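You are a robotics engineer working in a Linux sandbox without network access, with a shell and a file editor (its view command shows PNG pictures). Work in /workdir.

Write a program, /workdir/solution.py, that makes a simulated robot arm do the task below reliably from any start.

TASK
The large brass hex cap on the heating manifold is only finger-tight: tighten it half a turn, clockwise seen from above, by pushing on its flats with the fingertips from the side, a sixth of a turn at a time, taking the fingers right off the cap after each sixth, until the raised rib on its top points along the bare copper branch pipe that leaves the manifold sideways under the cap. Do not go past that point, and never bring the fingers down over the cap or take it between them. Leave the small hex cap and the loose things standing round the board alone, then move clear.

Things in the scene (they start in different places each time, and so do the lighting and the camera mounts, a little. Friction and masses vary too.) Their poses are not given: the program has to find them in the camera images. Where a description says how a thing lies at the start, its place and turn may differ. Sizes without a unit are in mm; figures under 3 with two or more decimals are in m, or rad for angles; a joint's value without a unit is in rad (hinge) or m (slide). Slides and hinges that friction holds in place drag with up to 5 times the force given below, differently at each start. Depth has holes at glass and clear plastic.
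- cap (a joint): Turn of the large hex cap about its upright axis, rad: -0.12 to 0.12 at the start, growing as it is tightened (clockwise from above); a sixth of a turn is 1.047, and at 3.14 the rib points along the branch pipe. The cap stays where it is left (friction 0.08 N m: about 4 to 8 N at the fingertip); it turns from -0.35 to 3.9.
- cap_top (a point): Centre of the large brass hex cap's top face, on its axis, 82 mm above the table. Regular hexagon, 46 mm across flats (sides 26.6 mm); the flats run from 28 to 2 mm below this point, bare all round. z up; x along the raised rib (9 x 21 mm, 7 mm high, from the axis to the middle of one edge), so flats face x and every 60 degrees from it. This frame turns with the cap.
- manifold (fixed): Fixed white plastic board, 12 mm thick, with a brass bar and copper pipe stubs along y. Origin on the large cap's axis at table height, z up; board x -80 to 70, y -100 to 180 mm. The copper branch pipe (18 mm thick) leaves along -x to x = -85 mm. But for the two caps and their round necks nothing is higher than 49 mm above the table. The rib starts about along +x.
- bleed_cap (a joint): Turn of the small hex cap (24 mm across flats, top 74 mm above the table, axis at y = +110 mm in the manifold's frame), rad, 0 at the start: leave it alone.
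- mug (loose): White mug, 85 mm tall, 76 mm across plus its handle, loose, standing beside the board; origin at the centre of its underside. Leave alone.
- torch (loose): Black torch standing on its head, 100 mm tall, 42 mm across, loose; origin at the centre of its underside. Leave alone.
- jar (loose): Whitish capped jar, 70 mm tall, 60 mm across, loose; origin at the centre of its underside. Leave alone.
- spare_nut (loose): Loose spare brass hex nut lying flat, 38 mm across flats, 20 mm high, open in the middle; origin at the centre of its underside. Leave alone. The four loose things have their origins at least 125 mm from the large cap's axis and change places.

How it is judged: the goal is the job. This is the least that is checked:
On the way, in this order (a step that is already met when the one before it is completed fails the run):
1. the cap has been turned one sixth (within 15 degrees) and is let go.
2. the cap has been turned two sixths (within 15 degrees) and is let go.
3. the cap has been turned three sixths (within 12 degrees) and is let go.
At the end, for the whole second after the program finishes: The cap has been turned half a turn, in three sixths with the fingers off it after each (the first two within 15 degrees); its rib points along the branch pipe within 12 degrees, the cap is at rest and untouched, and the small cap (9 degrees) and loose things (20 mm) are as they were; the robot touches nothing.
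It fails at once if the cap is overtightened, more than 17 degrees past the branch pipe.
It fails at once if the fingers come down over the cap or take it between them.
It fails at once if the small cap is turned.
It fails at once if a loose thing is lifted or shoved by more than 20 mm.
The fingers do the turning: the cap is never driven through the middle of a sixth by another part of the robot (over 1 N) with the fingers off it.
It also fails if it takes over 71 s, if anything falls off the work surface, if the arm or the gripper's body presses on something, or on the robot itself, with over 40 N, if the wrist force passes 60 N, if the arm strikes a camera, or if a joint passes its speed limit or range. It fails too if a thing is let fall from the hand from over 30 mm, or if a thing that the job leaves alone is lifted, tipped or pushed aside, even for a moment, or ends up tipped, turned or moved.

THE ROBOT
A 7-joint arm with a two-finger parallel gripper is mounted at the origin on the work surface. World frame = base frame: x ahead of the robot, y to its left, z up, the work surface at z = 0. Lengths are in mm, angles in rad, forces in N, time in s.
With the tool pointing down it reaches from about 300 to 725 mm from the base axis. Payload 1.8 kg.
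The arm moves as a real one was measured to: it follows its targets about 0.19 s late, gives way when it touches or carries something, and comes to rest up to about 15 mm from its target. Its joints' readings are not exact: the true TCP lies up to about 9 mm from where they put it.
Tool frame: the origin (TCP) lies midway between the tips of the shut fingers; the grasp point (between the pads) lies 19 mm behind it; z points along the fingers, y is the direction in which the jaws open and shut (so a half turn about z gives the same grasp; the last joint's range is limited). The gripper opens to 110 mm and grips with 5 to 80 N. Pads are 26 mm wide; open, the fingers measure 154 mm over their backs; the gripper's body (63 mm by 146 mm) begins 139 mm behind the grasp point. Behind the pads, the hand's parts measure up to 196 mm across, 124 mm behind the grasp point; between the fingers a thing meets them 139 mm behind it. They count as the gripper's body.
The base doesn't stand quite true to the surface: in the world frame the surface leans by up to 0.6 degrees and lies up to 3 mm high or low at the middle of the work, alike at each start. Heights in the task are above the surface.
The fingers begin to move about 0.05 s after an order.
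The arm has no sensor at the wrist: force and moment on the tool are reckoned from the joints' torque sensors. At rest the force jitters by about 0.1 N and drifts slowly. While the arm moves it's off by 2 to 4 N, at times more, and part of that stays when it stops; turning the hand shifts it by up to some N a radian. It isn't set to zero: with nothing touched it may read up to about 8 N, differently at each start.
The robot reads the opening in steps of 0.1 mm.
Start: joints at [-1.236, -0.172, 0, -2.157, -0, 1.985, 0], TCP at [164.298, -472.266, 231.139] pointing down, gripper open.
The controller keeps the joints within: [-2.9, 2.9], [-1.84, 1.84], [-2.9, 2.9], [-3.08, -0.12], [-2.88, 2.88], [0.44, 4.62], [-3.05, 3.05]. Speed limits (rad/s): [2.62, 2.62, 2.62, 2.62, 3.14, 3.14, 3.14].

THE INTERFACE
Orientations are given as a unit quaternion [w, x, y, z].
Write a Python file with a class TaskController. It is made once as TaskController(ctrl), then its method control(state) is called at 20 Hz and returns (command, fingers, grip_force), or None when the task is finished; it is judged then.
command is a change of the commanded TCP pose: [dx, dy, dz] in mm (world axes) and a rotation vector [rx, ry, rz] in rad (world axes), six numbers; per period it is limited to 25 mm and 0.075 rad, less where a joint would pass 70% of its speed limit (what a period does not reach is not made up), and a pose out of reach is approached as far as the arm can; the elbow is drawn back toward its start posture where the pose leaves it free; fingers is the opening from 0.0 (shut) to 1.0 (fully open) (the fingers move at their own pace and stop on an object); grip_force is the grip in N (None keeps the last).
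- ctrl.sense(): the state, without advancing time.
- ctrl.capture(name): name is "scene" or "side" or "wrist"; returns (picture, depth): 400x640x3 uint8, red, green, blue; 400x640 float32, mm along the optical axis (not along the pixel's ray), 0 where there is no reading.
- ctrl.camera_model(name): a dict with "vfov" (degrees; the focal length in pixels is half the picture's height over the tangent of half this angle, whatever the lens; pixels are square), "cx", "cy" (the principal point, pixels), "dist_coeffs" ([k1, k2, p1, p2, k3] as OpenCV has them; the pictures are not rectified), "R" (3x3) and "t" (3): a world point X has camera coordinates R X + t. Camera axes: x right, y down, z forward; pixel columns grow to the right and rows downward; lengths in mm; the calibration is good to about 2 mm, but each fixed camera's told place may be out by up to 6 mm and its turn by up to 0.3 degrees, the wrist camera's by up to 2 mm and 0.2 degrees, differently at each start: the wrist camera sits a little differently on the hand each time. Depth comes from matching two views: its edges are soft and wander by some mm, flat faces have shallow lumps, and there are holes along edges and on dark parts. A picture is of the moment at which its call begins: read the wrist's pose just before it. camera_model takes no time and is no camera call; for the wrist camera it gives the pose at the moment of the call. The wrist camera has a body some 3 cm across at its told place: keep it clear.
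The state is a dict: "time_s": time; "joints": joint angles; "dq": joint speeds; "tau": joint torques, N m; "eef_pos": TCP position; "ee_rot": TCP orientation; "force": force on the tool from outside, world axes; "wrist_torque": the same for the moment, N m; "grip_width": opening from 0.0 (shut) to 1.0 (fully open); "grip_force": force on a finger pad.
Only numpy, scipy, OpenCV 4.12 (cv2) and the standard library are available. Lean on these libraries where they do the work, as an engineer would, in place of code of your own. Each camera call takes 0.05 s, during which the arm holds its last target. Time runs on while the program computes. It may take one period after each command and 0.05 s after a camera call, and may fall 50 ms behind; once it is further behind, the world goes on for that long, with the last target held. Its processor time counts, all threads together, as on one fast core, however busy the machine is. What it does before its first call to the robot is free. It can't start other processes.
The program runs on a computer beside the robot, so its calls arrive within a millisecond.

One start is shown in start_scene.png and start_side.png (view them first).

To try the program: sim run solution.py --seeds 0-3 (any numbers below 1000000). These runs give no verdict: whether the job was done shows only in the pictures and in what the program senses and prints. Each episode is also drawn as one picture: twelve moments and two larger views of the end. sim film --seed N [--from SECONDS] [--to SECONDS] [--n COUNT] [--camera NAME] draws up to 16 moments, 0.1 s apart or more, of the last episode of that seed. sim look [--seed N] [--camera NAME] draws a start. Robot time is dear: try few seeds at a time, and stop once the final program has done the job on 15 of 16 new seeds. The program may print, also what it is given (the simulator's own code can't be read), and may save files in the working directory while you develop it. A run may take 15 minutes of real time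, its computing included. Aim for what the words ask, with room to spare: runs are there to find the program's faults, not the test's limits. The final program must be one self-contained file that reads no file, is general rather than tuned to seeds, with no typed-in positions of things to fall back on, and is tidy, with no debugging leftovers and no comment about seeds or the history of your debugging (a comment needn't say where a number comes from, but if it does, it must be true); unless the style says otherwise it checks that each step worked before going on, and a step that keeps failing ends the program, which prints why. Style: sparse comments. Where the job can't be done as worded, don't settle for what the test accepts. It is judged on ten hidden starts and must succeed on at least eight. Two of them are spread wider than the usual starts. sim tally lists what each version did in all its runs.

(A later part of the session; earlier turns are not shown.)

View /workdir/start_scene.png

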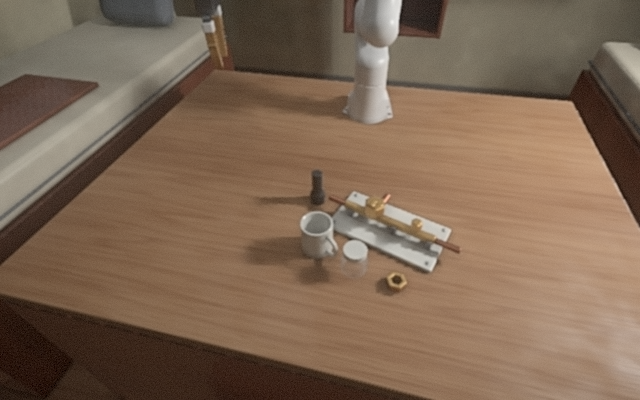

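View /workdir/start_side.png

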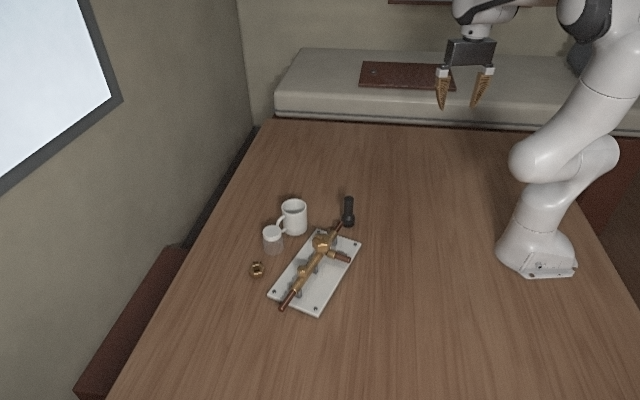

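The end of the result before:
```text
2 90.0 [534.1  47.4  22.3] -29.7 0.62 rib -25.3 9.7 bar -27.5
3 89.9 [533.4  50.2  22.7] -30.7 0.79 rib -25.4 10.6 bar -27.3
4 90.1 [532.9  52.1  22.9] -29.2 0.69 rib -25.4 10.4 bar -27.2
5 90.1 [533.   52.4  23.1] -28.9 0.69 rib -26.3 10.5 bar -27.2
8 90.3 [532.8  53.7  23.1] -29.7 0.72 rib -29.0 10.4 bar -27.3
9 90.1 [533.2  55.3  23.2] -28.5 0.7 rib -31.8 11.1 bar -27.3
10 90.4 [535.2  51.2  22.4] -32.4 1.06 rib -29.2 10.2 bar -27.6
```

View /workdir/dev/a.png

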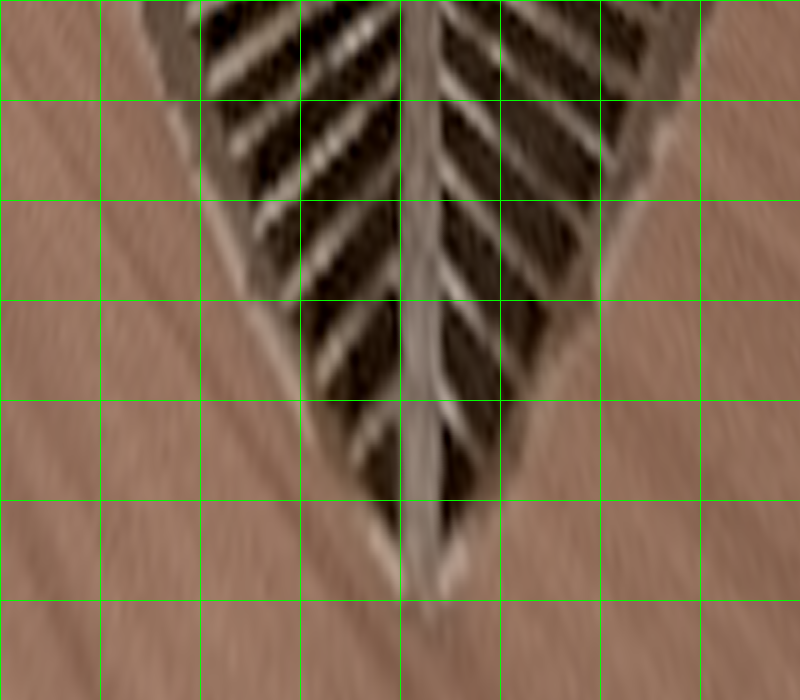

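```bash
cd /workdir; cat > solution.py <<'E'
"""Tighten the manifold's large hex cap by half a turn, a sixth at a time.

The side face of the shut fingertips is pressed on one flat and swung round the
cap's axis, while the wrist camera follows the cap. Units: mm, rad, N, s.
"""
from collections import deque

import cv2
import numpy as np
from scipy.optimize import least_squares
from scipy.spatial.transform import Rotation

SIXTH = np.pi / 3
CAP_HEIGHT = 82.0
APOTHEM = 23.0
FINGER_HALF_WIDTH = 13.0
TIP_BELOW_TOP = 22.0
SIDE_SHIFT = 3.0            # of the fingers, towards the flat's leading corner
STANDOFF = 22.0             # between fingers and flat when let go
ARM_DELAY = 0.2
GRIP = 60.0

SWING_RATE = np.radians(16)
PRESS_START, PRESS_MAX, FORCE_LIMIT = 10.0, 34.0, 48.0
TURN_TOLERANCE = np.radians(5)
TIME_LIMIT = 66.0

CELL = 4
MAP_LOW, MAP_HIGH = np.array([200, -500]), np.array([900, 500])


class StepFailed(Exception):
    pass


def heading(yaw):
    return np.array([np.cos(yaw), np.sin(yaw)])


def wrap(angle):
    return (angle + np.pi) % (2 * np.pi) - np.pi


def about_z(yaw):
    return Rotation.from_euler("z", yaw)


def pointing_down(yaw):
    return about_z(yaw) * Rotation.from_euler("x", np.pi)


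def orientation(state):
    return Rotation.from_quat(state["ee_rot"], scalar_first=True)


def ease(u):
    u = np.clip(u, 0.0, 1.0)
    return u * u * (3 - 2 * u)


class Camera:
    def __init__(self, ctrl, name):
        self.ctrl, self.name = ctrl, name
        model = ctrl.camera_model(name)
        focal = 200 / np.tan(np.radians(model["vfov"]) / 2)
        matrix = np.array([[focal, 0, model["cx"]], [0, focal, model["cy"]], [0, 0, 1]])
        pixels = np.dstack(np.meshgrid(np.arange(640.0), np.arange(400.0))).reshape(-1, 1, 2)
        xy = cv2.undistortPoints(pixels, matrix, np.asarray(model["dist_coeffs"]))
        self.rays = np.dstack([xy.reshape(400, 640, 2), np.ones((400, 640))]).astype(np.float32)

    def points(self):
        """World point of every pixel, NaN where there is no depth."""
        model = self.ctrl.camera_model(self.name)
        depth = cv2.medianBlur(self.ctrl.capture(self.name)[1], 3)
        depth[depth <= 0] = np.nan
        to_world = np.c_[model["R"].T, -model["R"].T @ model["t"]]
        return cv2.transform(self.rays * depth[..., None], to_world)


def height_map(clouds):
    """Greatest height above the fitted table plane in each cell."""
    heights = np.full((MAP_HIGH - MAP_LOW) // CELL, -99, np.float32)
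    for cloud in clouds:
        p = cloud[(cloud[..., 2] > -25) & (cloud[..., 2] < 130)]
        p = p[np.all((p[:, :2] > MAP_LOW) & (p[:, :2] < MAP_HIGH), axis=1)]
        table = p[p[:, 2] < 25][::20].astype(float)
        if len(table) < 100:
            continue
        plane = least_squares(lambda k: table[:, :2] @ k[:2] + k[2] - table[:, 2],
                              np.zeros(3), loss="cauchy", f_scale=3).x
        cells = ((p[:, :2] - MAP_LOW) / CELL).astype(int)
        np.maximum.at(heights, tuple(cells.T), p[:, 2] - p[:, :2] @ plane[:2] - plane[2])
    return heights


def manifold_parts(x, y):
    """Footprints of the board, the pipes, the large and the small cap."""
    large, small = np.hypot(x, y), np.hypot(x, y - 110)
    board = (x > -76) & (x < 66) & (y > -96) & (y < 176)
    board &= (abs(x) > 22) & ((abs(y) > 18) | (x > 0)) & (large > 36)
    pipes = ((abs(x) < 7) & (y > -95) & (y < 175)) | ((abs(y) < 6) & (x < 0) & (x > -82))
    pipes &= (large > 32) & (small > 20)
    return board, pipes, large < 20, small < 9


def match_manifold(heights):
    """Best match of the manifold's shape: (score from 0 to 1, axis, yaw)."""
    levels = ((12, 5, 0.3), (43, 9, 0.3), (CAP_HEIGHT, 9, 0.3), (74, 9, 0.1))
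    likeness = [weight * np.exp(-0.5 * ((heights - level) / spread) ** 2)
                for level, spread, weight in levels]
    u, v = CELL * np.mgrid[-50:51, -50:51]
    matches = []
    for yaw in np.radians(np.arange(-180, 180, 4)):
        c, s = heading(yaw)
        parts = manifold_parts(c * u + s * v, c * v - s * u)
        score = sum(cv2.filter2D(like, -1, np.float32(part / part.sum()),
                                 borderType=cv2.BORDER_CONSTANT)
                    for like, part in zip(likeness, parts))
        cell = np.unravel_index(score.argmax(), score.shape)
        matches.append((score[cell], MAP_LOW + CELL * (np.array(cell) + 0.5), yaw))
    return max(matches, key=lambda match: match[0])


def fit_cap(cloud, guess, finger_face):
    """Centre of the cap's top and the bearing of its rib, or None.

    finger_face is a point and an outward normal in plan; what lies behind it is ignored.
    """
    near = ((cloud[..., 0] - guess[0]) ** 2 + (cloud[..., 1] - guess[1]) ** 2 < 48 ** 2)
    near &= abs(cloud[..., 2] - guess[2]) < 30
    left, upper, width, height = cv2.boundingRect(near.astype(np.uint8))
    p = cloud[upper:upper + height, left:left + width].astype(float)
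    radius = np.linalg.norm(p[..., :2] - guess[:2], axis=-1)
    core = p[(radius < 18) & (abs(p[..., 2] - guess[2]) < 20)]
    if len(core) < 100:
        return None
    top = np.median(core[:, 2])
    ahead = (p[..., :2] - finger_face[0]) @ finger_face[1]
    mask = (radius < 48) & (abs(p[..., 2] - top) < 11) & (ahead > 3)
    contours = cv2.findContours(mask.astype(np.uint8), cv2.RETR_EXTERNAL, cv2.CHAIN_APPROX_NONE)[0]
    if not contours:
        return None
    cols, rows = max(contours, key=cv2.contourArea)[:, 0].T
    outline = p[rows, cols, :2][ahead[rows, cols] > 5]
    if len(outline) < 60:
        return None

    centre = np.array(cv2.minEnclosingCircle(np.float32(outline))[0])
    from_centre = np.linalg.norm(p[..., :2] - centre, axis=-1)
    rib = p[mask & (from_centre < 22) & (p[..., 2] > top + 4), :2]
    if len(rib) < 30:
        return None
    rib = rib.mean(axis=0)

    def off_hexagon(k):
        return ((outline - k[:2]) @ heading(k[2] + SIXTH * np.arange(6))).max(axis=1) - k[3]

    start = [*centre, np.arctan2(*(rib - centre)[::-1]), APOTHEM]
    fit = least_squares(off_hexagon, start, loss="soft_l1", max_nfev=15)
    centre, bearing, apothem = fit.x[:2], fit.x[2], fit.x[3]
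    rib_offset = wrap(np.arctan2(*(rib - centre)[::-1]) - bearing)
    if abs(apothem - APOTHEM) > 2.5 or np.mean(abs(fit.fun)) > 1.2 or abs(rib_offset) > 0.35:
        return None
    return np.r_[centre, top], bearing


def fit_bar(cloud, cap, yaw):
    """The manifold's yaw from the line of its bar, or None."""
    above_table = cloud[..., 2] - cap[2] + CAP_HEIGHT
    p = cloud[(above_table > 34) & (above_table < 54), :2] - cap[:2]
    x, y = p @ heading(yaw), p @ heading(yaw + np.pi / 2)
    bar = p[(abs(x) < 28) & (y > -75) & (y < 175) & (abs(y) > 30)]
    if len(bar) < 500:
        return None
    dx, dy = cv2.fitLine(np.float32(bar), cv2.DIST_L2, 0, 0.01, 0.01)[:2, 0]
    change = wrap(2 * (np.arctan2(-dx, dy) - yaw)) / 2
    return yaw + change if abs(change) < 0.15 else None


class TaskController:
    def __init__(self, ctrl):
        self.ctrl = ctrl
        self.state = ctrl.sense()
        self.wrist = Camera(ctrl, "wrist")
        self.dt = 0.05
        self.sent_pos, self.sent_rot = np.array(self.state["eef_pos"]), orientation(self.state)
        self.pos = self.sent_pos.copy()
        self.yaw = np.arctan2(*self.sent_rot.apply([1, 0, 0])[1::-1])
        self.history = deque(maxlen=12)
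        self.trim = np.zeros(6)     # makes up for the arm's own error, world axes
        self.load = np.zeros(6)     # makes up for its give under contact, axes turning with the hand
        self.cap = self.manifold_yaw = self.turn = None
        self.steps = self.run()

    @property
    def now(self):
        return self.state["time_s"]

    def control(self, state):
        self.dt = np.clip(state["time_s"] - self.now, 0.05, 0.15)
        self.state = state
        target = next(self.steps, None)
        if target is None:
            return None
        pos, rot = target
        command = np.r_[pos - self.sent_pos, (rot * self.sent_rot.inv()).as_rotvec()]
        command /= max(1.0, np.linalg.norm(command[:3]) / 24, np.linalg.norm(command[3:]) / 0.07)
        self.sent_pos = self.sent_pos + command[:3]
        self.sent_rot = Rotation.from_rotvec(command[3:]) * self.sent_rot
        return command, 0.0, GRIP

    # Motion

    def aim(self, pos, yaw):
        self.pos, self.yaw = pos, yaw
        self.history.append((self.now, pos, yaw))
        offset = self.trim + about_z(yaw).apply(self.load.reshape(2, 3)).ravel()
        return pos + offset[:3], Rotation.from_rotvec(offset[3:]) * pointing_down(yaw)

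    def tracking_error(self):
        """The pose aimed at one arm delay ago less the pose now, world axes."""
        _, pos, yaw = min(self.history, key=lambda h: abs(self.now - ARM_DELAY - h[0]))
        turn = pointing_down(yaw) * orientation(self.state).inv()
        return np.r_[pos - self.state["eef_pos"], turn.as_rotvec()]

    def update_trim(self):
        limit = np.repeat([20.0, 0.05], 3)
        self.trim = np.clip(self.trim + 2.0 * self.dt * self.tracking_error(), -limit, limit)

    def follow(self, path, duration, trim=True):
        start = self.now
        while self.now < start + duration:
            yield self.aim(*path(ease((self.now + 0.05 - start) / duration)))
            if trim:
                self.update_trim()

    def move(self, pos, yaw, duration, trim=True):
        pos0, yaw0 = self.pos, self.yaw
        yield from self.follow(lambda u: (pos0 + u * (pos - pos0), yaw0 + u * (yaw - yaw0)),
                               duration, trim)

    def hold(self, duration):
        yield from self.move(self.pos, self.yaw, duration)

    def beside_cap(self, turn, gap, lift=0.0):
        """Tool pose facing the flat that has been turned `turn` past the branch pipe."""
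        yaw = self.manifold_yaw - turn
        local = [-(APOTHEM + FINGER_HALF_WIDTH + gap), SIDE_SHIFT, lift - TIP_BELOW_TOP]
        return self.cap + about_z(yaw).apply(local), yaw

    def hand_turn(self):
        x, y, _ = orientation(self.state).apply([1, 0, 0])
        return wrap(self.manifold_yaw - np.arctan2(y, x))

    # Seeing

    def find_manifold(self):
        cameras = [Camera(self.ctrl, name) for name in ("scene", "side")]
        for _ in range(3):
            score, axis, yaw = match_manifold(height_map([c.points() for c in cameras]))
            if score > 0.55:
                self.cap, self.manifold_yaw = np.r_[axis, CAP_HEIGHT], yaw
                return
        raise StepFailed("the fixed cameras do not show the manifold")

    def glance(self):
        """One wrist picture: (cap's top, rib's bearing, cloud), or None."""
        state = self.ctrl.sense()
        cloud = self.wrist.points()
        normal = orientation(state).apply([1, 0, 0])[:2]
        face = state["eef_pos"][:2] + FINGER_HALF_WIDTH * normal
        found = fit_cap(cloud, self.cap, (face, normal))
        return found and (*found, cloud)

    def measure(self, with_bar=False):
        """Update the cap's place and turn, and if asked the manifold's yaw, from three pictures."""
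        tops, bearings, yaws = [], [], []
        for _ in range(8):
            seen = self.glance()
            if seen:
                yaw = fit_bar(seen[2], seen[0], self.manifold_yaw) if with_bar else self.manifold_yaw
                if yaw is not None:
                    tops.append(seen[0])
                    bearings.append(seen[1])
                    yaws.append(yaw)
            yield self.aim(self.pos, self.yaw)
            if len(tops) == 3:
                self.cap, self.manifold_yaw = np.median(tops, axis=0), np.median(yaws)
                self.turn = np.median(self.turn_of(np.array(bearings)))
                return
        raise StepFailed("the wrist camera does not show the cap")

    def turn_of(self, rib_bearing):
        return wrap(self.manifold_yaw - rib_bearing - np.pi / 2) + np.pi / 2

    # The job

    def run(self):
        try:
            yield from self.approach()
            for sixth in range(3):
                yield from self.turn_sixth(sixth)
            print(f"Done: the rib is {np.degrees(self.turn - np.pi):+.1f} degrees from the branch pipe.")
        except StepFailed as reason:
            print(f"Stopped: {reason}.")
        if self.turn is not None:
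            yield from self.move_clear()

    def approach(self):
        self.find_manifold()
        yield self.aim(self.pos, self.yaw)
        yield from self.move(*self.beside_cap(0.0, 40, lift=120), 3.0, trim=False)
        yield from self.hold(0.6)
        yield from self.measure(with_bar=True)
        if abs(self.turn) > SIXTH / 3:
            raise StepFailed("the rib does not start opposite the branch pipe")
        yield from self.move(*self.beside_cap(self.turn, 35, lift=25), 1.3)
        yield from self.hold(0.4)
        yield from self.measure(with_bar=True)
        yield from self.move(*self.beside_cap(self.turn, STANDOFF), 0.9)

    def turn_sixth(self, sixth):
        base = sixth * SIXTH
        for _ in range(3):
            if self.now > TIME_LIMIT - 10:
                raise StepFailed("no time is left for another push")
            yield from self.line_up(base)
            bias = self.state["force"]
            try:
                yield from self.touch(base, bias)
                yield from self.swing(base, bias)
            finally:
                yield from self.let_go()
            yield from self.measure()
            short = base + SIXTH - self.turn
            if short < -2 * TURN_TOLERANCE:
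                raise StepFailed(f"sixth {sixth + 1} went {-np.degrees(short):.0f} degrees too far")
            if short < TURN_TOLERANCE:
                return
        raise StepFailed(f"sixth {sixth + 1} stays {np.degrees(short):.0f} degrees short")

    def line_up(self, base):
        """Go round the cap, clear of it, to face the flat to be pushed."""
        start = self.manifold_yaw - self.yaw
        arc = self.turn - base - start
        if abs(arc) > 0.05:
            yield from self.follow(lambda u: self.beside_cap(start + u * arc, STANDOFF),
                                   0.4 + 1.1 * abs(arc))
        yield from self.hold(0.4)
        yield from self.measure()

    def touch(self, base, bias):
        """Close in until the fingers bear on the flat."""
        turn = self.turn - base
        yield from self.move(*self.beside_cap(turn, 4.0), 0.9)
        gap = 4.0
        while (bias - self.state["force"])[:2] @ heading(self.yaw) < 6.0:
            gap -= 12.0 * self.dt
            if gap < -25:
                raise StepFailed("the fingers do not meet the cap")
            self.load[0] = max(0.0, -gap)
            yield self.aim(*self.beside_cap(turn, max(0.0, gap)))

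    def swing(self, base, bias):
        """Press on the flat and carry it round, pressing harder while the cap trails the hand."""
        lead, press = self.turn - base, PRESS_START
        trail, last_seen, tick = 0.0, self.now, 0
        deadline = self.now + 10.0
        while self.now < min(deadline, TIME_LIMIT):
            force = about_z(self.yaw).inv().apply(bias - self.state["force"])
            if np.linalg.norm(force) > FORCE_LIMIT:
                return
            if tick % 2 == 0:
                seen = self.glance()
                if seen:
                    last_seen = self.now
                    self.cap += 0.25 * (seen[0] - self.cap)
                    self.turn = self.turn_of(seen[1])
                    trail += 0.5 * (self.hand_turn() - (self.turn - base) - trail)
                elif self.now > last_seen + 1.0:
                    return
            tick += 1
            left = SIXTH - (self.hand_turn() - trail)
            if left < np.radians(1.0):
                return

            if trail > np.radians(3):
                press = min(PRESS_MAX, press + 8.0 * self.dt)
            pace = np.clip((np.radians(9) - trail) / np.radians(5), 0.0, 1.0)
            end = SIXTH + np.clip(trail, 0.0, np.radians(6))
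            lead += self.dt * np.clip(3.0 * (end - lead), -SWING_RATE, SWING_RATE * pace)

            error = about_z(self.yaw).inv().apply(self.tracking_error().reshape(2, 3)).ravel()
            rates = 2.0 * error
            rates[0] = np.clip(1.5 * (press - force[0]), -20, 12)
            limit = np.array([60, 30, 20, 0.15, 0.15, 0.15])
            self.load = np.clip(self.load + self.dt * rates, -limit, limit)
            yield self.aim(*self.beside_cap(lead, 0.0))

    def let_go(self):
        """Take the load off, then back straight away from the flat."""
        load, turn = self.load, self.hand_turn()

        def unloading(u):
            self.load = (1 - u) * load
            return self.beside_cap(turn, 4.0 * u)

        yield from self.follow(unloading, 0.6, trim=False)
        yield from self.move(*self.beside_cap(turn, STANDOFF), 0.6)
        yield from self.hold(0.6)

    def move_clear(self):
        back = np.r_[-15 * heading(self.yaw), 110]
        yield from self.move(self.pos + back, self.yaw, 1.2)
        yield from self.hold(0.5)
E
cat > dev/tail.py <<'E'

import pickle, time, os
Base=TaskController
class TaskController(Base):
    def __init__(s,c):
        s.log=[]; s.seen=[]; s.phase=''; s.bias=np.zeros(3); s.stats=[]; super().__init__(c)
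    def glance(s):
        r=super().glance(); s.seen.append((s.now,s.phase,None if not r else (r[0],r[1]))); return r
    def measure(s,with_bar=False):
        yield from super().measure(with_bar)
        print('  t %.1f %s turn %.1f cap %s yaw %.1f'%(s.now,s.phase,np.degrees(s.turn),s.cap.round(1),np.degrees(s.manifold_yaw))) if s.phase in('','let_go') else 0
    def control(s,st):
        r=super().control(st)
        if s.turn is not None:
            Ri=about_z(s.yaw).inv()
            rel=Ri.apply(st['eef_pos']-s.cap)
            tilt=Ri.apply((orientation(st)*pointing_down(s.yaw).inv()).as_rotvec())
            s.log.append((s.now,s.phase,np.degrees([s.manifold_yaw-s.yaw,s.hand_turn(),s.turn]),rel,Ri.apply(s.bias-st['force']),s.load[:3].copy(),np.degrees(tilt[:2]),st['grip_width']))
        if r is None:
            print('  missed',sum(x[2] is None for x in s.seen),'of',len(s.seen))
            pickle.dump((s.log,s.seen),open('/workdir/dev/l_%d_%d.pkl'%tuple(s.cap[:2]),'wb'))
        return r
def wrapit(n):
    def f(s,*a,**k):
        s.phase=n; t=s.now; i=len(s.log)
        if n=='touch': s.bias=s.state['force']
        r=yield from getattr(Base,n)(s,*a,**k)
        if n=='swing' and len(s.log)>i:
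            L=s.log[i:]; F=np.array([l[4] for l in L]); P=np.array([l[3] for l in L]); A=np.array([l[2] for l in L]); tr=(A[:,1]-A[:,2]+30)%60-30
            print('  swing %.1fs Fmax %s side %.1f..%.1f z %.1f..%.1f trail %.1f..%.1f'%(s.now-t,abs(F).max(0).round(0),P[:,1].min(),P[:,1].max(),P[:,2].min(),P[:,2].max(),tr.min(),tr.max()))
        return r
    setattr(TaskController,n,f)
for n in('line_up','touch','swing','let_go','move_clear'): wrapit(n)
E
cat > dev/show.py <<'E'
import pickle,glob,sys,os,numpy as np
np.set_printoptions(precision=1,suppress=True,floatmode='fixed',sign=' ')
fn=sys.argv[4] if len(sys.argv)>4 else max(glob.glob('dev/l_*.pkl'),key=os.path.getmtime)
log,seen=pickle.load(open(fn,'rb'))
print('t phase [lead hand cap] rel F load tilt')
for l in [l for l in log if float(sys.argv[1])<=l[0]<=float(sys.argv[2])][::int(sys.argv[3])]:
    print('%.2f %-7s'%l[:2],*[' '.join('%5.1f'%v for v in x)+' |' for x in l[2:7]])
E
cat solution.py dev/tail.py > dev/t.py; sim run dev/t.py --seeds 0; python3 dev/show.py 0 30 3
```

```text
seed 0: ran (65.65 s, 1.0 s of it while the program computed)
  peaks (forces smoothed over 0.04 s; joint_speed as a share of its limit): {'wrist_N': 24.04, 'joint_speed': 0.36}
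  printed:
      t 5.0  turn 2.7 cap [533.8  48.6  90.3] yaw -27.4
      t 7.0  turn 1.3 cap [533.   51.9  90.2] yaw -27.2
      swing 9.1s Fmax [23.  5. 11.] side -0.5..5.2 z -23.7..-22.2 trail -2.0..16.4
      t 22.2 let_go turn 59.6 cap [533.3  55.   89.9] yaw -27.2
      swing 10.0s Fmax [22.  4.  8.] side -0.6..5.4 z -23.9..-23.5 trail -0.1..16.2
      t 38.8 let_go turn 103.6 cap [532.9  54.7  90. ] yaw -27.2
      swing 3.5s Fmax [13.  7.  3.] side -5.3..1.3 z -21.8..-20.8 trail -0.2..17.5
      t 47.4 let_go turn 120.3 cap [533.5  54.8  90.1] yaw -27.2
      swing 8.4s Fmax [21.  5. 11.] side -1.2..4.5 z -24.0..-21.2 trail -0.4..14.4
      t 62.6 let_go turn 182.0 cap [533.4  55.   89.9] yaw -27.2
    Done: the rib is +2.0 degrees from the branch pipe.
      missed 0 of 239
seed 0 drawn, picture: /workdir/pics/film_8_0.png
1 run
t phase [lead hand cap] rel F load tilt
5.05           0.6   0.5   2.7 | -86.0   4.1  89.6 |   4.8   0.6   5.0 |   0.0   0.0   0.0 |   0.0   0.2 |
5.20           0.7   0.5   2.7 | -86.0   3.9  89.7 |   4.9   0.9   5.0 |   0.0   0.0   0.0 |   0.0   0.2 |
5.35           1.0   0.6   2.7 | -84.7   4.0  88.8 |   5.0   0.1   4.4 |   0.0   0.0   0.0 |   0.0   0.1 |
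5.50           1.3   0.8   2.7 | -81.7   5.2  84.3 |   4.0   0.2   4.1 |   0.0   0.0   0.0 |   0.1  -0.1 |
5.65           1.6   1.1   2.7 | -78.5   6.0  73.4 |   4.3   0.1   3.4 |   0.0   0.0   0.0 |   0.2  -0.1 |
5.80           2.0   1.5   2.7 | -76.3   5.3  56.8 |   4.6  -0.8   4.3 |   0.0   0.0   0.0 |   0.2  -0.1 |
5.95           2.3   1.8   2.7 | -74.8   4.1  38.6 |   2.8  -0.2   4.5 |   0.0   0.0   0.0 |   0.1   0.1 |
6.10           2.6   2.2   2.7 | -73.6   3.2  22.0 |   4.5  -1.6   5.3 |   0.0   0.0   0.0 |  -0.0   0.2 |
6.25           2.7   2.5   2.7 | -72.4   2.8   9.1 |   3.4  -0.3   4.7 |   0.0   0.0   0.0 |  -0.1   0.3 |
6.40           2.7   2.7   2.7 | -71.4   3.0   0.8 |   3.0  -0.6   3.8 |   0.0   0.0   0.0 |  -0.1   0.3 |
6.55           2.7   2.8   2.7 | -71.1   3.2  -2.0 |   3.7  -0.3   3.6 |   0.0   0.0   0.0 |  -0.2   0.4 |
6.70           2.7   2.8   2.7 | -70.9   3.6  -1.8 |   4.0  -0.8   3.6 |   0.0   0.0   0.0 |  -0.1   0.3 |
6.95           2.7   2.7   2.7 | -70.9   4.1  -1.6 |   4.6  -0.6   3.6 |   0.0   0.0   0.0 |  -0.1   0.3 |
7.15           2.8   2.9   1.3 | -68.5   1.8  -1.4 |   4.7  -0.5   4.0 |   0.0   0.0   0.0 |  -0.1   0.3 |
7.30           2.5   2.9   1.3 | -68.0   2.1  -1.3 |   4.1  -0.5   4.3 |   0.0   0.0   0.0 |  -0.1   0.2 |
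7.45           2.1   2.8   1.3 | -66.4   2.3  -1.0 |   3.3  -0.0   5.1 |   0.0   0.0   0.0 |  -0.0  -0.0 |
7.60           1.7   2.8   1.3 | -64.1   2.3  -2.2 |   3.2  -1.7   4.4 |   0.0   0.0   0.0 |   0.0  -0.3 |
7.75           1.5   2.7   1.3 | -61.9   2.1  -7.4 |   3.3  -1.7   4.5 |   0.0   0.0   0.0 |   0.0  -0.5 |
7.90           1.3   2.6   1.3 | -60.2   2.0 -15.1 |   3.2  -1.4   3.6 |   0.0   0.0   0.0 |  -0.1  -0.4 |
8.05 line_up   1.3   2.3   1.3 | -59.6   1.6 -22.2 |   3.1  -1.6   3.9 |   0.0   0.0   0.0 |  -0.1  -0.2 |
8.20 line_up   1.3   2.0   1.3 | -59.8   1.2 -25.7 |   3.1  -0.8   3.7 |   0.0   0.0   0.0 |  -0.2  -0.0 |
8.35 line_up   1.3   1.7   1.3 | -59.7   1.1 -26.0 |   3.7   0.1   2.7 |   0.0   0.0   0.0 |  -0.2   0.0 |
8.65 touch     1.3   1.4   2.4 | -58.2   1.1 -25.0 |   0.0   0.0   0.0 |   0.0   0.0   0.0 |  -0.1  -0.1 |
8.80 touch     1.5   1.4   2.4 | -58.0   1.1 -24.8 |   0.1  -0.1   0.2 |   0.0   0.0   0.0 |  -0.1  -0.1 |
8.95 touch     1.7   1.4   2.4 | -57.0   1.0 -24.2 |   0.9   0.5   0.5 |   0.0   0.0   0.0 |  -0.1  -0.2 |
9.10 touch     1.9   1.5   2.4 | -53.9   1.3 -22.4 |   1.1   0.8   1.6 |   0.0   0.0   0.0 |   0.1  -0.4 |
9.25 touch     2.2   1.8   2.4 | -49.1   1.9 -20.8 |   0.9   0.3   0.2 |   0.0   0.0   0.0 |   0.3  -0.6 |
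9.40 touch     2.3   2.0   2.4 | -43.8   2.9 -20.4 |   0.4  -0.4   1.4 |   0.0   0.0   0.0 |   0.4  -0.7 |
9.55 touch     2.4   2.2   2.4 | -39.3   4.0 -21.3 |   0.2   0.1   1.4 |   0.0   0.0   0.0 |   0.5  -0.7 |
9.70 touch     2.4   2.4   2.4 | -36.5   5.0 -22.6 |  -0.1   1.3   0.8 |   0.0   0.0   0.0 |   0.5  -0.6 |
9.85 touch     2.4   2.4   2.4 | -34.7   5.8 -23.4 |  -0.5   0.5  -0.0 |   0.2   0.0   0.0 |   0.5  -0.6 |
10.00 touch     2.4   2.4   2.4 | -34.0   6.0 -23.8 |   1.1   1.8  -1.1 |   2.0   0.0   0.0 |   0.5  -0.6 |
10.15 touch     2.4   2.3   2.4 | -33.9   5.9 -23.9 |   1.9   0.9  -1.3 |   3.8   0.0   0.0 |   0.4  -0.5 |
10.30 touch     2.4   2.3   2.4 | -33.9   5.9 -23.8 |   2.4   1.0  -1.6 |   5.6   0.0   0.0 |   0.3  -0.4 |
10.45 touch     2.4   2.2   2.4 | -33.8   5.8 -23.8 |   3.5   0.6  -1.5 |   7.4   0.0   0.0 |   0.2  -0.3 |
10.60 touch     2.4   2.2   2.4 | -33.8   5.8 -23.8 |   4.2   0.3  -2.2 |   9.2   0.0   0.0 |   0.1  -0.2 |
10.75 touch     2.4   2.1   2.4 | -33.8   5.7 -23.8 |   5.2   0.3  -2.3 |  11.0   0.0   0.0 |   0.0  -0.0 |
10.90 touch     2.4   2.1   2.4 | -33.7   5.6 -23.8 |   5.9  -0.1  -2.9 |  12.8   0.0   0.0 |  -0.1   0.1 |
11.10 swing     5.6   2.0   3.9 | -34.3   3.7 -23.7 |   6.6   0.4  -2.6 |  13.9  -1.0   0.7 |  -0.2   0.2 |
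11.35 swing     9.6   3.6   2.7 | -34.6   1.6 -23.6 |   9.3  -0.1  -1.0 |  14.5  -1.6   1.5 |  -0.3   0.3 |
11.55 swing    12.8   7.0   3.6 | -35.3   0.4 -23.6 |   8.1  -1.1  -0.9 |  14.9  -1.4   2.2 |  -0.3   0.3 |
11.80 swing    16.1  12.5   1.4 | -36.0  -0.5 -23.6 |   7.1  -1.9  -0.2 |  16.1  -0.5   3.0 |  -0.3   0.3 |
12.00 swing    16.6  16.1   2.3 | -36.3  -0.1 -23.6 |   6.8  -0.7   0.1 |  17.7   0.4   3.7 |  -0.3   0.2 |
12.25 swing    16.6  17.7   2.0 | -36.5   0.2 -23.6 |   8.4  -0.7   0.0 |  20.1   1.8   4.4 |  -0.3   0.3 |
12.45 swing    16.6  17.8   3.2 | -36.5   0.1 -23.6 |   9.4  -0.2  -0.1 |  22.1   2.9   5.1 |  -0.4   0.3 |
12.70 swing    16.6  17.8   2.8 | -36.4   0.1 -23.6 |  10.0  -0.1  -0.2 |  25.1   4.3   5.8 |  -0.5   0.4 |
12.90 swing    16.6  17.8   2.6 | -36.3   0.1 -23.6 |  10.5   0.1  -0.4 |  27.5   5.4   6.5 |  -0.5   0.4 |
13.15 swing    16.6  17.5   1.3 | -36.2   0.1 -23.5 |  11.3   0.5  -0.6 |  30.5   6.9   7.2 |  -0.5   0.4 |
13.35 swing    16.6  17.1   2.8 | -36.2  -0.1 -23.6 |  12.3   2.1  -0.8 |  32.9   8.0   7.8 |  -0.5   0.5 |
13.60 swing    16.6  16.8   1.9 | -36.0  -0.1 -23.5 |  13.9   2.6  -1.0 |  35.9   9.6   8.6 |  -0.5   0.5 |
13.80 swing    16.6  16.6   3.9 | -35.9   0.3 -23.5 |  13.9   2.1  -0.5 |  38.3  10.7   9.2 |  -0.4   0.5 |
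14.05 swing    16.6  16.6   3.7 | -35.4   1.8 -23.5 |  15.8   1.4  -0.1 |  41.3  11.5   9.9 |  -0.4   0.6 |
14.25 swing    16.7  16.5  11.0 | -35.1   3.3 -23.5 |  16.1   1.1  -0.0 |  43.7  11.6  10.5 |  -0.3   0.6 |
14.50 swing    18.5  16.6  13.5 | -34.8   3.4 -23.5 |  16.4   1.4   0.4 |  46.7  11.0  11.3 |  -0.2   0.6 |
14.70 swing    21.6  16.9  13.9 | -35.0   1.7 -23.5 |  17.1   1.6   1.2 |  49.1  10.7  11.8 |  -0.2   0.7 |
14.95 swing    25.5  20.5  14.0 | -35.4   0.1 -23.4 |  17.4   1.0   2.1 |  52.1  11.0  12.5 |  -0.2   0.7 |
15.15 swing    26.8  24.2  13.0 | -35.7   0.2 -23.4 |  18.0   2.2   2.0 |  54.5  11.8  13.1 |  -0.2   0.7 |
15.40 swing    26.9  27.4  15.7 | -35.6   2.1 -23.4 |  17.8   0.3   3.7 |  57.5  12.5  13.8 |  -0.2   0.6 |
15.60 swing    27.1  28.0  21.9 | -35.1   3.9 -23.4 |  17.6  -0.6   4.1 |  59.9  12.3  14.4 |  -0.1   0.6 |
15.85 swing    29.0  28.1  24.5 | -34.7   4.3 -23.4 |  18.9  -1.6   4.4 |  60.0  11.3  15.1 |  -0.1   0.6 |
16.05 swing    32.1  29.1  27.4 | -34.8   2.6 -23.4 |  19.3  -1.2   4.9 |  60.0  10.6  15.6 |  -0.1   0.5 |
16.30 swing    36.1  32.4  25.7 | -35.2   0.9 -23.4 |  19.3  -0.7   5.7 |  60.0  10.4  16.3 |  -0.1   0.4 |
16.50 swing    38.1  35.5  24.7 | -35.3   0.2 -23.4 |  19.2  -2.3   6.7 |  60.0  10.8  16.9 |  -0.1  -0.0 |
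16.75 swing    38.5  38.5  26.2 | -35.5   0.6 -23.4 |  20.1  -2.0   7.5 |  60.0  11.9  17.6 |  -0.1  -0.3 |
16.95 swing    38.5  39.3  26.5 | -35.5   0.8 -23.4 |  18.9  -2.2   7.7 |  60.0  12.8  18.1 |  -0.1  -0.3 |
17.20 swing    38.5  39.3  25.5 | -35.4   1.0 -23.4 |  19.1  -1.9   7.9 |  60.0  13.8  18.8 |  -0.1  -0.3 |
17.40 swing    38.5  39.3  28.0 | -35.1   1.7 -23.4 |  18.6  -1.7   8.3 |  60.0  14.4  19.4 |  -0.0  -0.3 |
17.65 swing    38.5  39.3  30.3 | -34.7   3.4 -23.4 |  17.6  -1.1  10.9 |  60.0  14.5  20.0 |   0.0  -0.3 |
17.85 swing    39.3  39.3  35.3 | -34.4   4.3 -23.4 |  18.9  -1.5  10.5 |  60.0  13.9  20.0 |   0.1  -0.3 |
18.10 swing    42.3  39.3  36.1 | -34.4   2.8 -23.4 |  19.4  -1.5   9.8 |  60.0  13.1  20.0 |   0.1  -0.3 |
18.30 swing    45.5  40.4  37.1 | -34.4   1.2 -23.4 |  20.4  -1.9   9.7 |  60.0  12.8  20.0 |   0.1  -0.3 |
18.55 swing    49.2  44.3  36.6 | -34.9  -0.2 -23.4 |  21.2  -2.0   8.6 |  60.0  13.3  20.0 |   0.2  -0.3 |
18.75 swing    50.2  47.9  37.8 | -35.1   0.4 -23.3 |  21.3  -1.3  11.0 |  60.0  14.0  20.0 |   0.2  -0.3 |
19.00 swing    50.3  50.5  38.6 | -34.8   3.3 -23.0 |  19.3  -3.7  10.2 |  60.0  14.3  20.0 |   0.4  -0.3 |
19.20 swing    52.0  51.1  49.7 | -34.1   5.2 -22.3 |  21.0  -3.4   9.5 |  60.0  13.3  20.0 |   0.5  -0.3 |
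19.45 swing    55.9  52.7  51.8 | -34.2   3.4 -22.3 |  21.7  -3.3  10.9 |  60.0  11.9  20.0 |   0.6  -0.3 |
19.65 swing    58.7  55.1  53.3 | -34.3   2.9 -22.3 |  23.1  -4.0   9.5 |  60.0  11.3  20.0 |   0.6  -0.2 |
19.90 swing    60.3  58.8  56.8 | -34.2   4.4 -22.3 |  22.2  -4.5  11.0 |  60.0  10.2  20.0 |   0.7  -0.2 |
20.10 let_go   60.1  60.4  58.7 | -34.0   5.9 -22.2 |  23.0  -4.6  10.4 |  55.6   9.3  18.5 |   0.8  -0.2 |
20.25 let_go   60.1  60.7  58.7 | -34.0   6.2 -22.3 |  21.3  -4.5   9.2 |  37.4   6.3  12.5 |   0.8  -0.2 |
20.40 let_go   60.1  60.7  58.7 | -34.6   6.0 -22.4 |  13.1  -4.8   5.8 |  15.6   2.6   5.2 |   0.8  -0.2 |
20.55 let_go   60.1  60.6  58.7 | -35.3   5.9 -22.6 |   4.5  -6.1   2.2 |   1.2   0.2   0.4 |   0.7  -0.2 |
20.70 let_go   60.1  60.4  58.7 | -35.7   6.2 -22.7 |   0.6  -7.1   1.1 |   0.0   0.0   0.0 |   0.8  -0.2 |
20.85 let_go   60.1  60.2  58.7 | -36.4   7.0 -23.1 |   0.0  -6.6   0.1 |   0.0   0.0   0.0 |   0.7  -0.2 |
21.00 let_go   60.1  60.0  58.7 | -38.8   7.2 -23.6 |  -0.1  -6.4   0.3 |   0.0   0.0   0.0 |   0.7  -0.2 |
21.15 let_go   60.1  59.4  58.7 | -44.7   6.8 -23.6 |  -0.8  -6.8   0.5 |   0.0   0.0   0.0 |   0.7  -0.1 |
21.30 let_go   60.1  58.8  58.7 | -52.0   5.7 -23.1 |   0.9  -5.5   1.2 |   0.0   0.0   0.0 |   0.5  -0.1 |
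21.45 let_go   60.1  58.8  58.7 | -57.3   4.8 -22.5 |   1.4  -6.7   1.4 |   0.0   0.0   0.0 |   0.3  -0.1 |
21.60 let_go   60.1  59.1  58.7 | -58.7   4.2 -22.2 |   0.4  -7.4   2.1 |   0.0   0.0   0.0 |   0.2  -0.1 |
21.75 let_go   60.1  59.4  58.7 | -58.6   3.8 -22.2 |   1.3  -7.5   2.5 |   0.0   0.0   0.0 |   0.1  -0.1 |
21.90 let_go   60.1  59.7  58.7 | -58.5   3.5 -22.3 |   0.6  -7.6   1.7 |   0.0   0.0   0.0 |   0.1  -0.2 |
22.15 let_go   60.1  59.9  58.7 | -58.5   3.3 -22.3 |   0.8  -7.2   1.6 |   0.0   0.0   0.0 |   0.0  -0.2 |
22.35 line_up  58.6  60.0  59.6 | -57.0   5.2 -22.3 |   0.8  -7.4   1.7 |   0.0   0.0   0.0 |   0.0  -0.2 |
22.50 line_up  54.3  59.9  59.6 | -56.7   9.3 -22.3 |  -0.1  -7.7   1.6 |   0.0   0.0   0.0 |  -0.0  -0.2 |
22.65 line_up  48.0  57.8  59.6 | -56.2  15.1 -22.4 |  -2.0  -6.8   1.9 |   0.0   0.0   0.0 |  -0.1  -0.2 |
22.80 line_up  40.2  52.7  59.6 | -54.9  21.2 -23.5 |  -0.7  -8.0   0.6 |   0.0   0.0   0.0 |  -0.3  -0.1 |
22.95 line_up  31.7  45.4  59.6 | -54.2  23.1 -26.3 |  -2.7  -6.1   0.3 |   0.0   0.0   0.0 |  -0.8   0.0 |
23.10 line_up  23.0  36.8  59.6 | -55.0  21.1 -27.2 |  -2.2  -5.1   0.9 |   0.0   0.0   0.0 |  -1.2   0.3 |
23.25 line_up  14.9  27.5  59.6 | -56.7  17.0 -25.4 |  -1.6  -3.4   1.1 |   0.0   0.0   0.0 |  -1.4   0.6 |
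23.40 line_up   7.9  18.5  59.6 | -58.8  12.2 -22.4 |  -1.6  -3.0   1.3 |   0.0   0.0   0.0 |  -1.4   0.8 |
23.55 line_up   2.7  10.4  59.6 | -60.6   8.9 -20.3 |  -1.7  -1.9   0.6 |   0.0   0.0   0.0 |  -0.9   0.7 |
23.70 line_up  -0.1   3.9  59.6 | -61.8   5.3 -19.7 |   0.1  -0.8  -0.1 |   0.0   0.0   0.0 |  -0.5   0.4 |
23.85 line_up  -0.4  -0.4  59.6 | -62.1   1.2 -20.0 |  -0.7  -1.2   1.8 |   0.0   0.0   0.0 |  -0.2   0.2 |
24.00 line_up  -0.4  -2.1  59.6 | -61.6  -0.2 -20.5 |   0.5  -0.7   2.3 |   0.0   0.0   0.0 |  -0.1   0.1 |
24.15 line_up  -0.4  -2.3  59.6 | -60.9   0.1 -20.5 |  -0.4  -1.2   2.1 |   0.0   0.0   0.0 |   0.0  -0.0 |
24.35 line_up  -0.4  -2.2  59.6 | -60.6   0.7 -20.3 |  -1.2  -0.4   1.9 |   0.0   0.0   0.0 |   0.1  -0.1 |
24.60 touch    -0.3  -2.2  60.1 | -61.0   3.2 -20.3 |   0.1  -0.2  -0.2 |   0.0   0.0   0.0 |   0.2  -0.1 |
24.75 touch    -0.3  -2.1  60.1 | -60.9   3.1 -20.3 |   0.9   0.0  -0.2 |   0.0   0.0   0.0 |   0.2  -0.1 |
24.90 touch    -0.2  -2.0  60.1 | -60.1   2.3 -20.2 |   1.2   0.1  -0.3 |   0.0   0.0   0.0 |   0.3  -0.1 |
25.05 touch    -0.1  -1.6  60.1 | -58.2   0.9 -19.9 |   1.0   0.2  -0.1 |   0.0   0.0   0.0 |   0.3  -0.2 |
25.20 touch     0.0  -1.0  60.1 | -53.9   0.5 -19.1 |   2.4  -0.0   0.6 |   0.0   0.0   0.0 |   0.4  -0.3 |
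25.35 touch     0.1  -0.5  60.1 | -47.6   1.3 -19.0 |   1.9  -0.4  -0.1 |   0.0   0.0   0.0 |   0.5  -0.5 |
25.50 touch     0.1  -0.2  60.1 | -41.8   2.6 -20.1 |   1.5   0.1  -1.9 |   0.0   0.0   0.0 |   0.5  -0.5 |
25.65 touch     0.1   0.0  60.1 | -38.1   3.9 -21.9 |   0.8   0.2  -1.6 |   0.0   0.0   0.0 |   0.5  -0.4 |
25.80 touch     0.1   0.1  60.1 | -35.8   4.8 -22.9 |   1.5   0.4  -2.3 |   0.8   0.0   0.0 |   0.5  -0.4 |
25.95 touch     0.1   0.2  60.1 | -34.1   5.1 -23.2 |   4.1   0.8  -3.7 |   2.6   0.0   0.0 |   0.5  -0.4 |
26.10 touch     0.1   0.2  60.1 | -34.1   5.1 -23.5 |   3.5   0.5  -3.9 |   4.4   0.0   0.0 |   0.5  -0.4 |
26.25 touch     0.1   0.2  60.1 | -34.0   5.2 -23.6 |   4.3   0.8  -4.0 |   6.2   0.0   0.0 |   0.5  -0.4 |
26.40 touch     0.1   0.2  60.1 | -34.0   5.3 -23.8 |   5.4   1.3  -4.0 |   8.0   0.0   0.0 |   0.5  -0.4 |
26.55 touch     0.1   0.3  60.1 | -33.9   5.3 -23.9 |   5.8   1.6  -4.1 |   9.8   0.0   0.0 |   0.4  -0.3 |
26.75 swing     3.3   0.3  60.5 | -34.5   3.3 -23.8 |   6.1   2.3  -4.1 |  10.9  -0.9   0.8 |   0.3  -0.1 |
27.00 swing     7.3   2.9  59.6 | -34.9   1.3 -23.7 |   8.2   0.3  -3.3 |  11.9  -1.3   1.6 |   0.2   0.3 |
27.20 swing    10.4   6.2  59.8 | -35.5  -0.0 -23.6 |   7.8  -0.1  -2.7 |  12.7  -1.2   2.3 |   0.1   0.5 |
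27.45 swing    12.8  10.6  59.3 | -36.1  -0.5 -23.5 |   6.9   0.2  -2.7 |  14.6  -0.2   3.1 |  -0.0   0.6 |
27.65 swing    12.9  13.2  58.1 | -36.5  -0.1 -23.5 |   8.3   1.3  -2.5 |  16.2   1.0   3.7 |  -0.1   0.7 |
27.90 swing    12.9  14.0  60.6 | -36.6   0.1 -23.5 |   8.9   2.4  -2.4 |  18.8   2.4   4.4 |  -0.2   0.7 |
28.10 swing    12.9  14.0  59.8 | -36.5   0.1 -23.5 |   9.2   2.9  -2.7 |  21.2   3.5   5.0 |  -0.2   0.8 |
28.35 swing    12.9  14.0  59.8 | -36.5   0.3 -23.6 |   9.6   3.3  -2.4 |  24.2   4.9   5.8 |  -0.2   0.8 |
28.55 swing    12.9  13.9  59.9 | -36.5   0.9 -23.8 |   9.5   3.4  -2.2 |  26.6   5.8   6.5 |  -0.2   0.8 |
28.80 swing    12.9  13.7  57.6 | -36.4   1.2 -23.9 |  10.9   2.8  -2.4 |  29.6   6.7   7.4 |  -0.2   0.7 |
29.00 swing    12.9  13.6  59.7 | -36.4   1.1 -23.9 |  11.3   3.1  -2.2 |  32.0   7.4   8.2 |  -0.3   0.6 |
29.25 swing    12.9  13.2  59.2 | -36.1   1.7 -23.9 |  12.0   3.4  -1.4 |  35.0   8.2   9.1 |  -0.3   0.5 |
29.45 swing    12.9  13.0  62.4 | -35.7   2.5 -23.9 |  12.4   3.0  -0.7 |  37.4   8.5   9.8 |  -0.3   0.5 |
29.70 swing    12.9  12.8  63.3 | -35.3   3.4 -23.9 |  13.1   2.2   0.4 |  40.4   8.4  10.8 |  -0.3   0.5 |
29.90 swing    13.3  12.7  67.5 | -35.1   3.7 -23.9 |  14.6   1.7   0.4 |  42.8   8.1  11.5 |  -0.3   0.5 |
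```

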